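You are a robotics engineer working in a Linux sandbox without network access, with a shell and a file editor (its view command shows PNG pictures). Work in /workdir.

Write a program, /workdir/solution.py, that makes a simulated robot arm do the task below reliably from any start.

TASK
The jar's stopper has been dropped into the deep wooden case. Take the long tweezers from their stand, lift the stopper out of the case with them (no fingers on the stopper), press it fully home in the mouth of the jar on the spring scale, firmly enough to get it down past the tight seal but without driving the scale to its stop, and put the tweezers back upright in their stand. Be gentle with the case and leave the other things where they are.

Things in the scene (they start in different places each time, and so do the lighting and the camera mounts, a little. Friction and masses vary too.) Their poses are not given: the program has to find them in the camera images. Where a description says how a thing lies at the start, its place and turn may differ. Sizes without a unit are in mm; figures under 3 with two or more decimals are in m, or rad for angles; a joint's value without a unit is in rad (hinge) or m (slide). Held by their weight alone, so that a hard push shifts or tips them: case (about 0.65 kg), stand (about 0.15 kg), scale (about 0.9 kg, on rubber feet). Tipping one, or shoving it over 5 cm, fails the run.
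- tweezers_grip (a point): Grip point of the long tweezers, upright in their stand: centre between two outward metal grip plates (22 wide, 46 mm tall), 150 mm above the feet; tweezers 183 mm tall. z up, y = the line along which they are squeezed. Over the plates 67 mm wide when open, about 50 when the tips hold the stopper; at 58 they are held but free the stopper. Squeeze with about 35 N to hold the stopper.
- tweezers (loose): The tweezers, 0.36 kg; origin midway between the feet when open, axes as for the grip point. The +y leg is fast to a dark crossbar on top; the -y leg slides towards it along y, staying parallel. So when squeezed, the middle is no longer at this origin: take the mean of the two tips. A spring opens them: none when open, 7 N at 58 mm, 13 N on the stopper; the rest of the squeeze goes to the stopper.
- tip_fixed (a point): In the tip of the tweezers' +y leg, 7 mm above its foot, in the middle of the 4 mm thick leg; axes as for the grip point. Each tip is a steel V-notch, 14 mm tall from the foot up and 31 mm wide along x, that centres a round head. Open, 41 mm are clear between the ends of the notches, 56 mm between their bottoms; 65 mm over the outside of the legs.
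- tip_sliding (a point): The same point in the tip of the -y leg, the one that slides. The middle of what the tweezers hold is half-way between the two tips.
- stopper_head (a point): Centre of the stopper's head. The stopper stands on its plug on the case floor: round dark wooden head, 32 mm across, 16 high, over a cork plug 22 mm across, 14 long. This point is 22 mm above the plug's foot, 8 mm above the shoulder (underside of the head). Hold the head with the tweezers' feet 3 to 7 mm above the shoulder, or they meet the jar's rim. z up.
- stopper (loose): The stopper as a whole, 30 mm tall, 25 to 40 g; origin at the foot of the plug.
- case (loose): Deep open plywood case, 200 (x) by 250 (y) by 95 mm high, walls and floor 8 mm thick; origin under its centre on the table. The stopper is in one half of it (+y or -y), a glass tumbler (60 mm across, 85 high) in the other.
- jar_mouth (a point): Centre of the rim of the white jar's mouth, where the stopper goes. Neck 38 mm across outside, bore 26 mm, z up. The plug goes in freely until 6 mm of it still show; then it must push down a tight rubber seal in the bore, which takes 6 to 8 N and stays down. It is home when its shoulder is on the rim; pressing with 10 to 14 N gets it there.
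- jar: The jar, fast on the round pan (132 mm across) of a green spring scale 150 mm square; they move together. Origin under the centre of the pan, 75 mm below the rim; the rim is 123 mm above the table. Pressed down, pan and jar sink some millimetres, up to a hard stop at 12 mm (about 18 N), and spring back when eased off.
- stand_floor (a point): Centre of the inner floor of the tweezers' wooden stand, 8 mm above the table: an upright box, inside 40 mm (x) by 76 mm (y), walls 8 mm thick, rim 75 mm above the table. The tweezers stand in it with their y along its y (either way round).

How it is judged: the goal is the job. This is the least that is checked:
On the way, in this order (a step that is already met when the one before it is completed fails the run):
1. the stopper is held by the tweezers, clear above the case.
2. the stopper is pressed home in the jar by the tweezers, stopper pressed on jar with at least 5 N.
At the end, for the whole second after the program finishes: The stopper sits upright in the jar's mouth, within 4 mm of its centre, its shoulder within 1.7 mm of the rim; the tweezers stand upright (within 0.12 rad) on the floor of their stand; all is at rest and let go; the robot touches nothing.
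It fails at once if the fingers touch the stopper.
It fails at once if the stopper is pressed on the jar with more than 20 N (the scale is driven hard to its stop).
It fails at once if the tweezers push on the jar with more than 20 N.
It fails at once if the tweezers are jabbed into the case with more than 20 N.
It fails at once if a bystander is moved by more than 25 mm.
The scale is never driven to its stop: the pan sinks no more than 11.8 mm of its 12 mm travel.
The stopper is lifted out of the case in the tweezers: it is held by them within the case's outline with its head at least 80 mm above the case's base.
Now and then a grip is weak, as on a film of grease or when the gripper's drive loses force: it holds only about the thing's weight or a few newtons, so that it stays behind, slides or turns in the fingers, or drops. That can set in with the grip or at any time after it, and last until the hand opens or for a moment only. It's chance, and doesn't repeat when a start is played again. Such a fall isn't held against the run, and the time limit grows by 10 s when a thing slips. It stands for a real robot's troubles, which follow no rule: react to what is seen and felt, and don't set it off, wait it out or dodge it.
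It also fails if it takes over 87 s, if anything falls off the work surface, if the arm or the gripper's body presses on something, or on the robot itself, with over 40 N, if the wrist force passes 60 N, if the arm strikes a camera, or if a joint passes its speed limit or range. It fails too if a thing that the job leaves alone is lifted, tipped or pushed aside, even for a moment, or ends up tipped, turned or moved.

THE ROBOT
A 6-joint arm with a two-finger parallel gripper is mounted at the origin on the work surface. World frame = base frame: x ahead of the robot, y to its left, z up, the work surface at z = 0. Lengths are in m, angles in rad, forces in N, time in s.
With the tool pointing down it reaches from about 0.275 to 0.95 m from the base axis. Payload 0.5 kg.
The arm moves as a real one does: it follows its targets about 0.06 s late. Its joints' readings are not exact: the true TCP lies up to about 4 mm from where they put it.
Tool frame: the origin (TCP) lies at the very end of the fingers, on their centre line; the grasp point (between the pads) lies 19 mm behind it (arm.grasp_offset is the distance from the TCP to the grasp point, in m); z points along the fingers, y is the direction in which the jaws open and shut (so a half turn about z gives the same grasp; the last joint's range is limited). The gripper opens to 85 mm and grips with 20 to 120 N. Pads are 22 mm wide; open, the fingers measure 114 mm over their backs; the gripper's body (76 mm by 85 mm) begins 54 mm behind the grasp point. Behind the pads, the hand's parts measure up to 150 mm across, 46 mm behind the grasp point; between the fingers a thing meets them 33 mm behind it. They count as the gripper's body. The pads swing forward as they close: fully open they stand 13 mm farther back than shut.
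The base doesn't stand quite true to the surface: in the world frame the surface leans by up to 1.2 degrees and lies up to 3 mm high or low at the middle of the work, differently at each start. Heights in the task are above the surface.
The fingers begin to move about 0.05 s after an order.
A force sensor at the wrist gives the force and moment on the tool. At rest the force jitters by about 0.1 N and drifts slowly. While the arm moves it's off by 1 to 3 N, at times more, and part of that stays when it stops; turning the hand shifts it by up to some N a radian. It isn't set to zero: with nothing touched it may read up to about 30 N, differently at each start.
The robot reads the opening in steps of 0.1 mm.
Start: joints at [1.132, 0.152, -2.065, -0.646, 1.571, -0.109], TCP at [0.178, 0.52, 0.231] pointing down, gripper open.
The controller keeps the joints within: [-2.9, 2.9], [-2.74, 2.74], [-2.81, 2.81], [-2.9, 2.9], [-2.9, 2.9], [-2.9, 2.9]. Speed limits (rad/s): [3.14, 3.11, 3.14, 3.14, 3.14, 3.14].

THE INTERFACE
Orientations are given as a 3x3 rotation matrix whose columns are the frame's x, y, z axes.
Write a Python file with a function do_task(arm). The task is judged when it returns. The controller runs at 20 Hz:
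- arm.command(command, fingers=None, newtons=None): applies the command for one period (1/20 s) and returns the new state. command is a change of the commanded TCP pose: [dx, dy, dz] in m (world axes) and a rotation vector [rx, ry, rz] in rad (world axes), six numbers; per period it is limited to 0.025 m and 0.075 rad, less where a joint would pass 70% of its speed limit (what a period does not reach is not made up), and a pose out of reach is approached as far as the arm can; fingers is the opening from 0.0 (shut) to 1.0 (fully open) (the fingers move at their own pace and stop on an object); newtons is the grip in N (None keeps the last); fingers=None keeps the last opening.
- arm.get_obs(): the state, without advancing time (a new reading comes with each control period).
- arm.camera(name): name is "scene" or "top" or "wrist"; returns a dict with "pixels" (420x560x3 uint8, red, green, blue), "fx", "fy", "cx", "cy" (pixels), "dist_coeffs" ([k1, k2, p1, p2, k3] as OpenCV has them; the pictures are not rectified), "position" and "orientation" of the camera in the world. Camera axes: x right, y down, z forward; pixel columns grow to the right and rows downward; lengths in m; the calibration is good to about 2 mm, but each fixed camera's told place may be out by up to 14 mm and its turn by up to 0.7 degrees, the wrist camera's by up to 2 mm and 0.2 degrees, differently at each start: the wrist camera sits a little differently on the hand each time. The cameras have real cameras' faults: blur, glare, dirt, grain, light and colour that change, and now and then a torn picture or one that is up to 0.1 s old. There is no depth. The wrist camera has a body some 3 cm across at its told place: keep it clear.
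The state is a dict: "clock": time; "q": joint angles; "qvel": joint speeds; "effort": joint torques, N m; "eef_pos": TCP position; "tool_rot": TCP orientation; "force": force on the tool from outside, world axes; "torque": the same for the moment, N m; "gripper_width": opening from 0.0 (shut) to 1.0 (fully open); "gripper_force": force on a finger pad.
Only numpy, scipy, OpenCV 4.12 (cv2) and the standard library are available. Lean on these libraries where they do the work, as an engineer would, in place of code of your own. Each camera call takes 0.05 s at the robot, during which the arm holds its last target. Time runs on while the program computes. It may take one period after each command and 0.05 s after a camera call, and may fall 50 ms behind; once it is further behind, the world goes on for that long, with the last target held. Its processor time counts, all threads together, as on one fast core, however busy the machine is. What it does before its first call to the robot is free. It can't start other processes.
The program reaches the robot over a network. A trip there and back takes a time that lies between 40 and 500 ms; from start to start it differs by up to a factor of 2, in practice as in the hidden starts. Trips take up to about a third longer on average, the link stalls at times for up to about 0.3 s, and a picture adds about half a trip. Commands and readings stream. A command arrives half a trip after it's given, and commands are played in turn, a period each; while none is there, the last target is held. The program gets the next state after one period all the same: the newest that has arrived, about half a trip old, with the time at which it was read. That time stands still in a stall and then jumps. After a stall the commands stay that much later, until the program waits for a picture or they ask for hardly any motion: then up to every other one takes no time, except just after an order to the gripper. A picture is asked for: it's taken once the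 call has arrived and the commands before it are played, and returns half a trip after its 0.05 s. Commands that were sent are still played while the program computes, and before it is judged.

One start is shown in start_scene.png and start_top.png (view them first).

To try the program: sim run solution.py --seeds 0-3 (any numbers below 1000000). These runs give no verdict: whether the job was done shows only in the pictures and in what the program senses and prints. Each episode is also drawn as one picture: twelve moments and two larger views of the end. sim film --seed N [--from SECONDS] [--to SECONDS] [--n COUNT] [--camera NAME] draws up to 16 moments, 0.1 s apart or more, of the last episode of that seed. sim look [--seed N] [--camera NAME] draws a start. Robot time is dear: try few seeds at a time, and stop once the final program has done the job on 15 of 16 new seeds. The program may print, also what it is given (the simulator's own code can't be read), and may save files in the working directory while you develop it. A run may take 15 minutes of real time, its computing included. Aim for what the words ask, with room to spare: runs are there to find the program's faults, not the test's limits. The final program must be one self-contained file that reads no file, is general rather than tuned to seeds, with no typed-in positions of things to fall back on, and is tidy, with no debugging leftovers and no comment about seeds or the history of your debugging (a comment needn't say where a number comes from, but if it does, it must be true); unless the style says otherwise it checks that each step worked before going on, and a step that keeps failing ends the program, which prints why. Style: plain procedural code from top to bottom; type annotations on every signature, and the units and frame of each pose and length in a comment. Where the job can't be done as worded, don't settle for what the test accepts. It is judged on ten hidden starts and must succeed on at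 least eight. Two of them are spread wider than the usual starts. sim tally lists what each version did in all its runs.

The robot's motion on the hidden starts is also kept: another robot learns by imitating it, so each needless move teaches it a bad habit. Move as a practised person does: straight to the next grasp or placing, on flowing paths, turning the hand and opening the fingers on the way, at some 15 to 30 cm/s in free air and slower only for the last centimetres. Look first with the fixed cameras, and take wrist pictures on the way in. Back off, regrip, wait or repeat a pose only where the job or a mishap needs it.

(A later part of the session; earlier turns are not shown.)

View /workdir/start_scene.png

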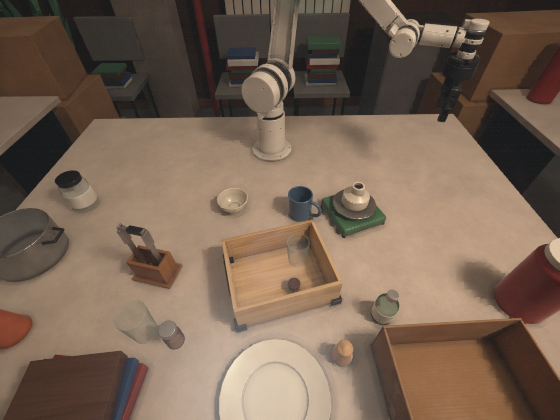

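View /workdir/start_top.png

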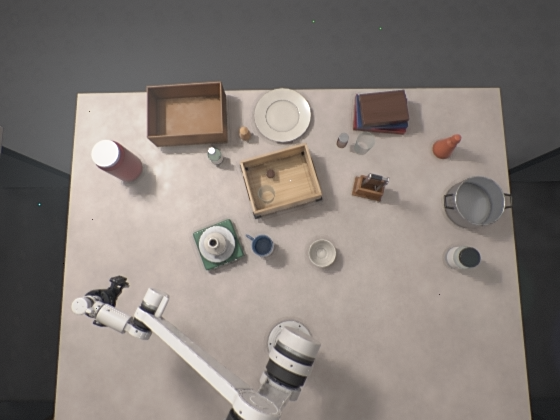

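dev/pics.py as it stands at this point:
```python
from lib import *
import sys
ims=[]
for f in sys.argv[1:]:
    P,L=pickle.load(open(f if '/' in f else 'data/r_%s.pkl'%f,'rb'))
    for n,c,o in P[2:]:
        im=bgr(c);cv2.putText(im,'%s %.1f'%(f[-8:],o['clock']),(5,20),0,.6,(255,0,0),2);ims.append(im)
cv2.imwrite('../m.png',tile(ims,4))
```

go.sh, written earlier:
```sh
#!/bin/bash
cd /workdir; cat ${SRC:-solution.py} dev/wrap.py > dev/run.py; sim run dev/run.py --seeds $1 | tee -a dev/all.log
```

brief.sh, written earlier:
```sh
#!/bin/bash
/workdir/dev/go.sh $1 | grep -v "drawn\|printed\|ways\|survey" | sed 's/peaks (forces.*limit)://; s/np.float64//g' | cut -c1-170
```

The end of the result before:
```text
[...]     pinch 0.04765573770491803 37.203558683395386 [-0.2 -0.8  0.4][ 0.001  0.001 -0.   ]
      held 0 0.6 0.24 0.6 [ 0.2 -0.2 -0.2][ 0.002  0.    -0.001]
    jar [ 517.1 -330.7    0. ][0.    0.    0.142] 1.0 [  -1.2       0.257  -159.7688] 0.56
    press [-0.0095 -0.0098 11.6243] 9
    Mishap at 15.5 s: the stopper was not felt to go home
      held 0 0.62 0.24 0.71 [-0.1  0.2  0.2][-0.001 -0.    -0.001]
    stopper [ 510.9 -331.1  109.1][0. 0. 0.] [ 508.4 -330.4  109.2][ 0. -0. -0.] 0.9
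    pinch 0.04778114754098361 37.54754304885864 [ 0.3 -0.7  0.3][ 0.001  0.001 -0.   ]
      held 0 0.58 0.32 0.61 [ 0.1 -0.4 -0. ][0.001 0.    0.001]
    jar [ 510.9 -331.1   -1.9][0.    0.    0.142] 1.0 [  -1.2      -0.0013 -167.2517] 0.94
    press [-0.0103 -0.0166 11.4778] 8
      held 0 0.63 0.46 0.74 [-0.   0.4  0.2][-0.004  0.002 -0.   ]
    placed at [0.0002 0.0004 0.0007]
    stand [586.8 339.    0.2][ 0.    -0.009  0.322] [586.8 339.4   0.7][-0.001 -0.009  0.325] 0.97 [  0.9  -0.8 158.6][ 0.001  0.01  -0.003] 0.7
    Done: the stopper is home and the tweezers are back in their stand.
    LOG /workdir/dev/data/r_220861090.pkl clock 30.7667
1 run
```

```bash
cd /workdir; cat -n solution.py | sed -n 1,480p
```

```bash
cd /workdir; cat -n solution.py | sed -n 481,1000p
```

```bash
cd /workdir; cat dev/wrap.py dev/go.sh dev/brief.sh dev/pics.py dev/ov.py dev/inj.py; cd dev; python3 pics.py 220734485
```

```text
     1	"""Lift the stopper out of the case with the tweezers, press it home in the jar, put the tweezers back.
     2	
     3	Lengths are in m, angles in rad, forces in N and times in s. A pose is a 4x4 matrix. Frames:
     4	  world     the robot's base, z up
     5	  tool      origin at the TCP, z along the fingers, y across the jaws; the wrist camera is on its +x side
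     6	  tweezers  origin midway between the grip plates, z up, +y towards the leg that carries the crossbar
     7	  stopper   origin at the foot of the plug, z up
     8	  stand, case, scale   origin under the centre, on the table, z up
     9	"""
    10	from __future__ import annotations
    11	
    12	from dataclasses import dataclass
    13	from typing import Any, Callable, Sequence
    14	
    15	import cv2
    16	import numpy as np
    17	from scipy.spatial.transform import Rotation
    18	
    19	Array = np.ndarray
    20	Block = tuple[Array, Array]  # a box: its pose and its half sizes (m)
    21	UP = np.array([0.0, 0.0, 1.0])
    22	
    23	# Heights above the table (m).
    24	FLOOR = 0.008  # inner floor of the stand and of the case
    25	STAND_RIM = 0.075
    26	CASE_RIM = 0.095
    27	PAN_LIP = 0.048
    28	JAR_RIM = 0.123
    29	LOOK_HEIGHT = 0.232  # of the TCP, when looking at upright tweezers
    30	LEAN = 0.012  # usual lean of the table in the world frame (rad)
    31	
    32	# Stopper frame (m).
    33	SHOULDER = 0.014
    34	HEAD_TOP = 0.030
    35	HEAD_RADIUS = 0.0157  # as seen: the head is faceted
    36	BEVEL = 0.002
    37	BITE = 0.0065  # the tweezers' feet stand this far above the shoulder before they are squeezed
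    38	
    39	# Tweezers frame (m).
    40	FEET = np.array([0.0, 0.0, -0.150])
    41	GRASP_HEIGHT = -0.013  # z of the TCP when they are gripped, which keeps the crossbar off the palm
    42	
    43	# Openings of the fingers (m) and their grip (N).
    44	OPEN = 0.085
    45	RELAXED = 0.067  # the tweezers, not squeezed
    46	CARRY = 0.058  # the tweezers are held, the stopper is free
    47	PINCHED = 0.0478  # the tips hold the stopper
    48	PAD_SWING = 0.17  # the pads advance by this much (m) for each m that the opening narrows
    49	PAD_GIVE = 3.3e-5  # the pads give by this much (m) for each N
    50	SQUEEZE = 36.0
    51	FIRM_SQUEEZE = 55.0  # while pressing, so that a slippery head does not ride up in the tips
    52	
    53	# Motion.
    54	PERIOD = 0.05  # s
    55	FAST, NEAR, MEDIUM, SLOW, INSERT, CREEP = 0.28, 0.15, 0.10, 0.05, 0.02, 0.014  # m/s
    56	ACCELERATION = 0.7  # m/s^2
    57	TURN_RATE = 1.0  # rad/s
    58	DRAG = 0.0035  # joint friction pulls a rising hand inwards, and a sinking one outwards, by about this (m)
    59	INNER_REACH = 0.34  # paths keep this far (m) from the base axis
    60	
    61	# Pressing.
    62	SPRING = 1500.0  # the scale's spring (N/m)
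    63	PRESS = 12.0  # N
    64	SEAL_TRAVEL = 0.006  # m
    65	
    66	TRIES = 3  # pictures of one thing
    67	MISHAPS = 4  # in the whole job
    68	
    69	
    70	class Stuck(Exception):
    71	    """A step has kept failing; the message says why."""
    72	
    73	
    74	class Mishap(Exception):
    75	    """A step has failed, and the arm is where it can be tried again; the message says why."""
    76	
    77	
    78	class WeakGrip(Mishap):
    79	    """The tweezers are still in the fingers, but need a fresh grip."""
    80	
    81	
    82	class Dropped(Mishap):
    83	    """The tweezers have left the fingers."""
    84	
    85	
    86	@dataclass
    87	class View:
    88	    """A picture with the lens distortion taken out."""
    89	    image: Array  # logarithm of red, green and blue
    90	    tint: Array  # how warm, how green and how light each pixel is, against its surroundings
    91	    matrix: Array  # 3x4, world (m) to pixels
    92	    eye: Array  # the camera's position, world (m)
    93	
    94	
    95	@dataclass
    96	class Robot:
    97	    arm: Any
    98	    state: dict  # the newest reading
    99	    target: Array  # commanded tool pose, world
   100	    hold: Array | None = None  # pose of the held tweezers at the CARRY opening, tool frame
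   101	    foot: Array | None = None  # the foot of the pinched stopper, tweezers frame (m)
   102	    squeeze: float = SQUEEZE  # N
   103	
   104	
   105	@dataclass
   106	class Scene:
   107	    """Poses in the world frame, kept up to date as better pictures come in."""
   108	    stand: Array
   109	    case: Array
   110	    stopper: Array
   111	    scale: Array
   112	    floor_known: bool = False  # the pictures leave no doubt how high the stopper stands
   113	    in_jar: bool = False  # the stopper has been left in the jar's mouth
   114	    home: bool = False  # and is known to be pressed home
   115	
   116	
   117	# ---------------------------------------------------------------- poses
   118	
   119	def pose(position: Sequence[float] = (0, 0, 0), turn: Sequence[float] = (0, 0, 0)) -> Array:
   120	    """The pose with this position (m) and rotation vector (rad)."""
   121	    out = np.eye(4)
   122	    out[:3, :3] = cv2.Rodrigues(np.array(turn, float))[0]
   123	    out[:3, 3] = position
   124	    return out
   125	
   126	
   127	def carry(frame: Array, points: Array) -> Array:
   128	    """Points (m) given in a frame, expressed in that frame's parent."""
   129	    return points @ frame[:3, :3].T + frame[:3, 3]
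   130	
   131	
   132	def inverse(frame: Array) -> Array:
   133	    return np.linalg.inv(frame)
   134	
   135	
   136	def yaw_of(frame: Array) -> float:
   137	    """Heading (rad) of a frame's y axis, counted from its parent's y axis."""
   138	    return float(np.arctan2(-frame[0, 1], frame[1, 1]))
   139	
   140	
   141	def facing_ahead(frame: Array) -> Array:
   142	    """A world pose of a symmetric thing, given a half turn if its x axis points back at the robot."""
   143	    return frame if frame[0, 0] >= 0 else frame @ pose(turn=np.pi * UP)
   144	
   145	
   146	# ---------------------------------------------------------------- templates for searching
   147	# A template's rows are marks: x, y, z in the thing's frame (m), the direction across the edge (rad),
   148	# and the weights given there to an edge, to warm colour, to green and to lightness.
   149	
   150	def marks(x: Array, y: Array, z: float, across: Array, edge: float = 0.0, warm: float = 0.0,
   151	          green: float = 0.0, light: float = 0.0) -> Array:
   152	    weights = np.tile([edge, warm, green, light], (len(x), 1)) / len(x)
   153	    return np.c_[x, y, np.full(len(x), z), across, weights]
   154	
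   155	
   156	def ring(radius: float, z: float, count: int, **weights: float) -> Array:
   157	    """Marks on a level circle (m, the thing's frame)."""
   158	    angle = (np.arange(count) + 0.5) * 2 * np.pi / count
   159	    return marks(radius * np.cos(angle), radius * np.sin(angle), z, angle, **weights)
   160	
   161	
   162	def oblong(half_x: float, half_y: float, z: float, count: int, mid_y: float = 0.0, **weights: float) -> Array:
   163	    """Marks on a level rectangle (m, the thing's frame)."""
   164	    along_x = max(1, round(count / 2 * half_x / (half_x + half_y)))
   165	    along_y = count // 2 - along_x
   166	    x = np.r_[half_x * np.linspace(-1, 1, 2 * along_x + 1)[1::2], np.full(along_y, half_x)]
   167	    y = np.r_[np.full(along_x, half_y), half_y * np.linspace(-1, 1, 2 * along_y + 1)[1::2]]
   168	    across = np.r_[np.full(along_x, np.pi / 2), np.zeros(along_y)]
   169	    return marks(np.r_[x, -x], mid_y + np.r_[y, -y], z, np.r_[across, across], **weights)
   170	
   171	
   172	# As the fixed cameras see them.
   173	CASE_FAR = np.vstack([
   174	    oblong(0.100, 0.125, CASE_RIM, 36, edge=0.5), oblong(0.092, 0.117, CASE_RIM, 28, edge=0.2),
   175	    oblong(0.085, 0.110, CASE_RIM, 12, warm=0.2), oblong(0.045, 0.060, CASE_RIM, 8, warm=0.2),
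   176	    oblong(0.125, 0.150, CASE_RIM, 12, warm=-0.15)])
   177	STAND_FAR = np.vstack([
   178	    oblong(0.028, 0.046, STAND_RIM, 16, edge=0.3), oblong(0.020, 0.038, STAND_RIM, 12, edge=0.2),
   179	    oblong(0.024, 0.042, STAND_RIM, 12, warm=0.3), oblong(0.010, 0.025, STAND_RIM, 6, light=-0.1),
   180	    oblong(0.036, 0.056, 0.004, 16, edge=0.3), oblong(0.030, 0.050, 0.004, 12, warm=0.2),
   181	    oblong(0.060, 0.080, 0.040, 12, warm=-0.3),
   182	    oblong(0.007, 0.030, 0.191, 10, edge=0.2), oblong(0.003, 0.020, 0.191, 6, light=-0.15)])
   183	SCALE_FAR = np.vstack([
   184	    ring(0.066, PAN_LIP, 24, edge=0.5), oblong(0.075, 0.075, 0.030, 24, edge=0.4), ring(0.087, 0.030, 4, green=0.3),
   185	    ring(0.013, JAR_RIM, 8, edge=0.25), ring(0.005, JAR_RIM, 3, light=-0.15), ring(0.024, JAR_RIM, 6, light=0.15)])
   186	HEAD = np.vstack([
   187	    ring(HEAD_RADIUS, 0.028, 20, edge=0.6), ring(0.009, 0.028, 8, light=-0.7), ring(0.024, 0.028, 12, light=0.7)])
   188	
   189	# As the wrist camera sees them.
   190	STAND_NEAR = np.vstack([
   191	    oblong(0.028, 0.046, STAND_RIM, 40, edge=0.4), oblong(0.020, 0.038, STAND_RIM, 32, edge=0.3),
   192	    oblong(0.023, 0.041, STAND_RIM, 24, warm=0.2, light=0.4), oblong(0.017, 0.035, STAND_RIM, 24, light=-0.4),
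   193	    oblong(0.036, 0.056, 0.004, 40, edge=0.4),
   194	    oblong(0.033, 0.053, 0.004, 24, light=-0.4), oblong(0.040, 0.060, 0.004, 24, light=0.4)])
   195	CROSSBAR = np.vstack([
   196	    oblong(0.007, 0.018, 0.033, 24, 0.0095, edge=0.5), oblong(0.003, 0.014, 0.033, 12, 0.0095, light=-0.4),
   197	    oblong(0.002, 0.006, 0.033, 4, -0.019, light=0.25), oblong(0.007, 0.0325, 0.033, 16, edge=0.2)])
   198	CASE_NEAR = np.vstack([
   199	    oblong(0.100, 0.125, CASE_RIM, 70, edge=0.5), oblong(0.092, 0.117, CASE_RIM, 70, edge=0.5),
   200	    oblong(0.097, 0.122, CASE_RIM, 50, warm=0.4), oblong(0.104, 0.129, CASE_RIM, 50, warm=-0.4),
   201	    *(np.vstack([oblong(0.005, 0.005, 0.018, 8, edge=0.08), oblong(0.003, 0.003, 0.018, 4, light=-0.12),
   202	                 oblong(0.008, 0.008, 0.018, 8, light=0.12)]) + np.r_[x, y, np.zeros(6)]
   203	      for x in (-0.087, 0.087) for y in (-0.112, 0.112))])  # the dark blocks in its corners
   204	SCALE_NEAR = np.vstack([
   205	    ring(0.066, PAN_LIP, 40, edge=0.5), ring(0.013, JAR_RIM, 16, edge=0.4),
   206	    ring(0.007, JAR_RIM, 6, light=-0.3), ring(0.0165, JAR_RIM, 8, light=0.3)])
   207	
   208	
   209	# ---------------------------------------------------------------- outlines for measuring
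   210	# An outline's rows are points on an edge: position (m) and direction in the thing's frame,
   211	# and 1 where the inside is known to be the darker side, else 0.
   212	
   213	def stroke(start: Array, end: Array, step: float) -> Array:
   214	    """Outline of a straight edge, with a point every step (m)."""
   215	    length = np.linalg.norm(end - start)
   216	    count = max(1, round(length / step))
   217	    points = np.linspace(start, end, 2 * count + 1)[1::2]
   218	    return np.c_[points, np.tile((end - start) / length, (count, 1)), np.zeros(count)]
   219	
   220	
   221	def rectangle(half_x: float, half_y: float, z: float, step: float) -> Array:
   222	    """Outline of a level rectangle (m, the thing's frame)."""
   223	    corners = np.array([(half_x, half_y, z), (-half_x, half_y, z), (-half_x, -half_y, z), (half_x, -half_y, z)])
   224	    return np.vstack([stroke(corners[i - 1], corners[i], step) for i in range(4)])
   225	
   226	
   227	def circle(radius: float, z: float, count: int, dark_inside: bool) -> Array:
   228	    """Outline of a level circle (m, the thing's frame)."""
   229	    angle = np.arange(count) * 2 * np.pi / count
   230	    cos, sin, one = np.cos(angle), np.sin(angle), np.ones(count)
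   231	    return np.c_[radius * cos, radius * sin, z * one, -sin, cos, 0 * one, dark_inside * one]
   232	
   233	
   234	def cylinder(radius: float, z_facing: float, z_averted: float, eye: Array) -> Array:
   235	    """Outline of a dark upright cylinder seen from eye (m, the thing's frame): two half circles."""
   236	    outline = circle(radius, z_averted, 48, True)
   237	    outline[((eye[:2] - outline[:, :2]) * outline[:, :2]).sum(1) > 0, 2] = z_facing
   238	    return outline
   239	
   240	
   241	def block(x: Sequence[float], y: Sequence[float], z: Sequence[float]) -> Block:
   242	    """The box between these limits (m)."""
   243	    limits = np.array([x, y, z], float)
   244	    return pose(limits.mean(1)), np.abs(limits[:, 1] - limits[:, 0]) / 2
   245	
   246	
   247	def placed(frame: Array, blocks: Sequence[Block]) -> list[Block]:
   248	    """Boxes given in a frame, expressed in that frame's parent."""
   249	    return [(frame @ place, half) for place, half in blocks]
   250	
   251	
   252	def tweezers_blocks(width: float) -> list[Block]:
   253	    """Crossbar, rod, plates, legs, notches and feet at this width over the plates (m, tweezers frame)."""
   254	    half = width / 2
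   255	    blocks = [block((-0.007, 0.007), (half - 0.042, half - 0.006), (0.021, 0.033)),
   256	              block((-0.0035, 0.0035), (0.005 - half, half - 0.040), (0.0235, 0.030))]
   257	    for side in (-1, 1):
   258	        blocks.append(block((-0.011, 0.011), (side * (half - 0.005), side * half), (-0.023, 0.023)))
   259	        blocks.append(block((-0.006, 0.006), (side * (half - 0.005), side * (half - 0.001)), (-0.150, 0.033)))
   260	        for end in (-1, 1):
   261	            wing = pose((end * 0.00725, side * (half - 0.0082), -0.143), -end * side * np.pi / 6 * UP)
   262	            blocks.append((wing, np.array([0.0084, 0.002, 0.007])))
   263	            blocks.append((pose((end * 0.0126, side * (half - 0.0086), -0.1475)), np.full(3, 0.0021)))
   264	    return blocks
   265	
   266	
   267	def finger_blocks(tool: Array, width: float) -> list[Block]:
   268	    """The fingers in the world frame, for a tool pose (world) and an opening (m)."""
   269	    return placed(tool, [block((-0.014, 0.014), (side * width / 2, side * 0.075), (-0.06, 0.0)) for side in (-1, 1)])
   270	
   271	
   272	def silhouettes(blocks: Sequence[Block], eye: Array) -> Array:
   273	    """Outline of boxes as seen from eye (m, in the boxes' frame)."""
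   274	    strokes = []
   275	    for place, half in blocks:
   276	        seen_from = carry(inverse(place), eye)
   277	        for axis, u, v in ((0, 1, 2), (1, 2, 0), (2, 0, 1)):
   278	            for side_u, side_v in ((-1, -1), (-1, 1), (1, -1), (1, 1)):
   279	                if (side_u * seen_from[u] > half[u]) != (side_v * seen_from[v] > half[v]):
   280	                    ends = np.zeros((2, 3))
   281	                    ends[:, axis], ends[:, u], ends[:, v] = (-half[axis], half[axis]), side_u * half[u], side_v * half[v]
   282	                    spacing = np.linalg.norm(seen_from) * (0.035 if axis == 2 else 0.010 if half.max() > 0.01 and axis == 0 or place[2, 3] > 0 else 0.005)
   283	                    strokes.append(stroke(*carry(place, ends), spacing))
   284	    outline = np.vstack(strokes)
   285	    return outline[~hidden(outline[:, :3], eye, blocks, -0.0003)]
   286	
   287	
   288	def hidden(points: Array, eye: Array, blocks: Sequence[Block], margin: float) -> Array:
   289	    """Which points lie behind one of the boxes, grown by margin (m); all in one frame."""
   290	    behind = np.zeros(len(points), bool)
   291	    for place, half in blocks:
   292	        start = carry(inverse(place), eye)
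   293	        run = carry(inverse(place), points) - start + 1e-12
   294	        crossings = (np.array([-1, 1])[:, None, None] * (half + margin) - start) / run
   295	        enter, leave = crossings.min(0).max(1), crossings.max(0).min(1)
   296	        behind |= (enter < leave) & (enter < 1) & (leave > 0)
   297	    return behind
   298	
   299	
   300	STAND_OUTLINE = np.vstack([rectangle(0.028, 0.046, STAND_RIM, 0.003), rectangle(0.020, 0.038, STAND_RIM, 0.003)])
   301	STAND_BASE = block((-0.0367, 0.0367), (-0.056, 0.056), (0.0, 0.004))
   302	STAND_WALLS = ([block((side * 0.028, side * 0.020), (-0.046, 0.046), (0, STAND_RIM)) for side in (-1, 1)]
   303	               + [block((-0.028, 0.028), (side * 0.046, side * 0.038), (0, STAND_RIM)) for side in (-1, 1)])
   304	CASE_OUTLINE = np.vstack([rectangle(0.100, 0.125, CASE_RIM, 0.006), rectangle(0.092, 0.117, CASE_RIM, 0.006)])
   305	HEAD_BLOCKS = [(pose(0.022 * UP, turn * UP), np.array([0.0155, 0.0064, 0.008])) for turn in np.arange(4) * np.pi / 4]
   306	PAN_OUTLINE = circle(0.066, PAN_LIP, 100, False)
   307	
   308	
   309	# ---------------------------------------------------------------- pictures
   310	
   311	def make_view(shot: dict) -> View:
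   312	    lens = np.array([[shot["fx"], 0, shot["cx"]], [0, shot["fy"], shot["cy"]], [0, 0, 1]])
   313	    pixels = cv2.undistort(np.ascontiguousarray(shot["pixels"]), lens, np.asarray(shot["dist_coeffs"]))
   314	    image = np.log(cv2.GaussianBlur(pixels.astype(np.float32), (0, 0), 0.7) + 30)
   315	    ground = cv2.medianBlur(cv2.resize(pixels, None, fx=0.25, fy=0.25, interpolation=cv2.INTER_AREA), 41)
   316	    red, green, blue = cv2.split(image - cv2.resize(np.log(ground.astype(np.float32) + 30), pixels.shape[1::-1]))
   317	    tint = cv2.merge([np.clip((red - blue) / 0.35, -1, 1), np.clip((green - red) / 0.2, 0, 1), green])
   318	    turn, eye = np.asarray(shot["orientation"]), np.asarray(shot["position"])
   319	    return View(image, tint, lens @ np.c_[turn.T, -turn.T @ eye], eye)
   320	
   321	
   322	def project(view: View, points: Array) -> Array:
   323	    """Pixels (column, row) of world points (m)."""
   324	    scaled = points @ view.matrix[:, :3].T + view.matrix[:, 3]
   325	    return scaled[..., :2] / scaled[..., 2:]
   326	
   327	
   328	def edge_field(image: Array) -> list[Array]:
   329	    """Cosine and sine of twice the gradient's angle from the row axis, scaled by how crisp the edge is."""
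   330	    down, right = cv2.Sobel(image, -1, 0, 1, scale=1 / 8), cv2.Sobel(image, -1, 1, 0, scale=1 / 8)
   331	    dd, rr, dr = (cv2.GaussianBlur(cv2.transform(product, np.ones((1, 3))), (0, 0), 0.6)
   332	                  for product in (down * down, right * right, down * right))
   333	    energy = dd + rr
   334	    norm = 0.7 * energy + 0.6 * cv2.blur(energy, (7, 7)) + 3 * np.median(energy[::4, ::4]) + 4e-4
   335	    return [(dd - rr) / norm, 2 * dr / norm]
   336	
   337	
   338	def sweep(view: View, template: Array, low: Array, high: Array, cell: float, yaws: Array) -> Array:
   339	    """Score of a template for each yaw (rad) and each cell (m) between the corners low and high (world x, y, m)."""
   340	    pad = int(np.hypot(template[:, 0], template[:, 1]).max() / cell) + 2
   341	    rows, columns = np.round((high - low) / cell).astype(int) + 1
   342	    layers = {}
   343	    for z in np.unique(template[:, 2]):
   344	        warp = view.matrix @ np.array([[0, cell, low[0] - pad * cell], [cell, 0, low[1] - pad * cell],
   345	                                       [0, 0, z], [0, 0, 1]])
   346	        image, tint, inside = (cv2.warpPerspective(source, warp, (columns + 2 * pad, rows + 2 * pad),
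   347	                                                   flags=cv2.INTER_LINEAR | cv2.WARP_INVERSE_MAP)
   348	                               for source in (view.image, view.tint, np.ones(view.image.shape[:2], np.uint8)))
   349	        inside = cv2.erode(inside, np.ones((7, 7), np.uint8))
   350	        layers[z] = [field * inside for field in edge_field(image)] + list(cv2.split(tint))
   351	    scores = np.zeros((len(yaws), rows, columns), np.float32)
   352	    for score, yaw in zip(scores, yaws):
   353	        cells = np.round(carry(pose(turn=yaw * UP), template[:, :3])[:, :2] / cell).astype(int) + pad
   354	        angle = 2 * (template[:, 3] + yaw)
   355	        weights = np.c_[template[:, 4] * np.cos(angle), template[:, 4] * np.sin(angle), template[:, 5:]]
   356	        for mark, channel in zip(*np.nonzero(np.abs(weights) > 1e-4)):
   357	            i, j = cells[mark]
   358	            cv2.scaleAdd(layers[template[mark, 2]][channel][i:i + rows, j:j + columns], weights[mark, channel],
   359	                         score, score)
   360	    return scores
   361	
   362	
   363	def seek(view: View, template: Array, near: Array, span: float | Sequence[float], cell: float,
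   364	         turn: float = 0.0, turn_step: float = 1.0) -> tuple[Array, float]:
   365	    """The best level pose (world) within span (m) and turn (rad) of the pose near (world), and its score."""
   366	    yaws = yaw_of(near) + np.arange(-turn, turn + turn_step / 2, turn_step)
   367	    low, high = near[:2, 3] - span, near[:2, 3] + span
   368	    scores = sweep(view, template + np.r_[0, 0, near[2, 3], np.zeros(5)], low, high, cell, yaws)
   369	    k, i, j = np.unravel_index(scores.argmax(), scores.shape)
   370	    return pose((low[0] + i * cell, low[1] + j * cell, near[2, 3]), yaws[k] * UP), float(scores.max())
   371	
   372	
   373	def edge_normals(view: View, outline: Array, frame: Array) -> tuple[Array, Array]:
   374	    """Pixels of an outline at a world pose, and the unit vectors across it in the picture."""
   375	    pixels = project(view, carry(frame, outline[:, :3]))
   376	    along = project(view, carry(frame, outline[:, :3] + 0.001 * outline[:, 3:6])) - pixels
   377	    return pixels, along[:, ::-1] * [-1, 1] / np.linalg.norm(along, axis=1, keepdims=True)
   378	
   379	
   380	def nearest_edges(view: View, pixels: Array, normals: Array, dark_inside: Array,
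   381	                  reach: float) -> tuple[Array, Array]:
   382	    """For each pixel, the clearest edge within reach (pixels) along its normal, and the trust in it (0 to 1)."""
   383	    steps = np.arange(-reach - 1, reach + 1.01, 0.5)
   384	    places = (pixels[:, None] + steps[:, None] * normals[:, None]).astype(np.float32)
   385	    profile = np.exp(cv2.remap(view.image, places, None, cv2.INTER_LINEAR))
   386	    slope = (profile[:, 2:] - profile[:, :-2]) / profile.mean(1, keepdims=True)
   387	    strength = np.linalg.norm(slope, axis=2) * (dark_inside[:, None] * slope.sum(2) >= 0)
   388	    peaks = (strength[:, 1:-1] >= strength[:, :-2]) & (strength[:, 1:-1] > strength[:, 2:])
   389	    best = (peaks * strength[:, 1:-1] * np.exp(-0.5 * (steps[2:-2] / reach) ** 2)).argmax(1)
   390	    row = np.arange(len(best))
   391	    before, peak, after = (strength[row, best + i] for i in range(3))
   392	    offset = steps[best + 2] + np.clip(0.25 * (after - before) / np.maximum(2 * peak - before - after, 1e-6), -0.25, 0.25)
   393	    return pixels + offset[:, None] * normals, (peaks[row, best] & (peak > 0.025)) * peak / (peak + 0.08)
   394	
   395	
   396	def fit(view: View, outline: Array, guess: Array, spread: Sequence[float],
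   397	        in_front: Sequence[Block] = ()) -> tuple[Array, float]:
   398	    """Lay an outline on the picture's edges. Returns its pose (world) and the share of it that was seen.
   399	
   400	    spread says how far the pose may be from guess (world): shift (m) and turn (rad) in the thing's frame.
   401	    """
   402	    points = carry(guess, outline[:, :3])
   403	    pixels = project(view, points)
   404	    framed = (pixels > 8).all(1) & (pixels < np.array(view.image.shape[1::-1]) - 8).all(1)
   405	    outline = outline[framed & ~hidden(points, view.eye, in_front, 0.002)]
   406	    if len(outline) < 10:
   407	        return guess, 0.0
   408	
   409	    def moved(change: Array) -> Array:
   410	        return guess @ pose(*(change * spread).reshape(2, 3))
   411	
   412	    def misses(change: Array) -> Array:
   413	        return ((project(view, carry(moved(change), outline[:, :3])) - found) * normals).sum(1)
   414	
   415	    change = np.zeros(6)  # in units of spread
   416	    for reach in (4.0, 3.0, 2.5, 2.0, 1.5, 1.5):  # pixels
   417	        pixels, normals = edge_normals(view, outline, moved(change))
   418	        found, trust = nearest_edges(view, pixels, normals, outline[:, 6], reach)
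   419	        miss = misses(change)
   420	        slopes = np.column_stack([(misses(change + nudge) - miss) / 0.1 for nudge in 0.1 * np.eye(6)])
   421	        update = np.zeros(6)
   422	        for tolerance in (reach, reach / 2, reach / 4):
   423	            weights = trust / np.sqrt(1 + ((miss + slopes @ update) / tolerance) ** 2)
   424	            update = np.linalg.lstsq(np.vstack([slopes * weights[:, None], np.eye(6)]),
   425	                                     -np.r_[miss * weights, change], rcond=None)[0]
   426	        change += update
   427	    return moved(change), float(np.mean((trust > 0) & (np.abs(misses(change)) < 1)))
   428	
   429	
   430	# ---------------------------------------------------------------- finding the things
   431	
   432	def find_on_table(views: Sequence[View], template: Array, symmetry: float, turn_step: float,
   433	                  case: Array | None = None) -> tuple[Array, float]:
   434	    """Search the arm's reach in both fixed views, outside the case if its pose is given. Returns a world pose."""
   435	    low, high, cell = np.array([0.18, -0.62]), np.array([0.76, 0.62]), 0.004  # world x, y (m)
   436	    yaws = np.arange(0, symmetry, turn_step)
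   437	    first, second = (sweep(view, template, low, high, cell, yaws) for view in views)
   438	    disagreement = np.ones((19, 19), np.uint8)  # cells; the cameras are told their places only roughly
   439	    both = first + np.array([cv2.dilate(score, disagreement) for score in second])
   440	    if case is not None:
   441	        grid = np.stack([*np.indices(first.shape[1:]), np.zeros(first.shape[1:])], -1) * cell + np.r_[low, 0]
   442	        both[:, (np.abs(carry(inverse(case), grid)[..., :2]) < (0.115, 0.140)).all(-1)] = 0
   443	    k, i, j = np.unravel_index(both.argmax(), both.shape)
   444	    rough = pose((low[0] + i * cell, low[1] + j * cell, 0), yaws[k] * UP)
   445	    return facing_ahead(rough), float(both.max()) / 2
   446	
   447	
   448	def refine_in_both(views: Sequence[View], template: Array, rough: Array) -> list[Array]:
   449	    """A thing's world pose according to each of the two fixed views."""
   450	    return [seek(view, template, rough, span, 0.003, 0.18, 0.03)[0] for view, span in zip(views, (0.009, 0.039))]
   451	
   452	
   453	def mean_pose(poses: Sequence[Array]) -> Array:
   454	    """The mean of level world poses that differ little."""
   455	    return pose(np.mean([p[:3, 3] for p in poses], 0), np.mean([yaw_of(p) for p in poses]) * UP)
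   456	
   457	
   458	def survey(robot: Robot) -> Scene:
   459	    """Find everything roughly with the fixed cameras."""
   460	    for _ in range(TRIES):
   461	        views = [make_view(robot.arm.camera(name)) for name in ("top", "scene")]
   462	        case, case_score = find_on_table(views, CASE_FAR, np.pi, np.pi / 30)
   463	        stand, stand_score = find_on_table(views, STAND_FAR, np.pi, np.pi / 15, case)
   464	        scale, scale_score = find_on_table(views, SCALE_FAR, np.pi / 2, np.pi / 12, case)
   465	        cases = refine_in_both(views, CASE_FAR, case)
   466	        in_case, stopper_score = find_in_case(views, cases)
   467	        print("survey", case_score, stand_score, scale_score, stopper_score)  #DBG
   468	        if min(case_score, stand_score, scale_score, stopper_score) > 0.4:
   469	            case = mean_pose(cases)
   470	            return Scene(mean_pose(refine_in_both(views, STAND_FAR, stand)), case, case @ pose(in_case),
   471	                         mean_pose(refine_in_both(views, SCALE_FAR, scale)))
   472	    raise Stuck("the fixed cameras do not show the case, the stopper, the stand and the scale")
   473	
   474	
   475	def find_in_case(views: Sequence[View], cases: Sequence[Array]) -> tuple[Array, float]:
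   476	    """The stopper's position (m, case frame) and its score, from the two fixed views and the case's pose in each."""
   477	    corner, cell = np.array([0.070, 0.096]), 0.002  # case frame (m)
   478	    template = HEAD + np.r_[0, 0, FLOOR, np.zeros(5)]
   479	    above, aslant = (sweep(View(view.image, view.tint, view.matrix @ case, carry(inverse(case), view.eye)),
   480	                           template, -corner, corner, cell, np.zeros(1))[0] for view, case in zip(views, cases))
```

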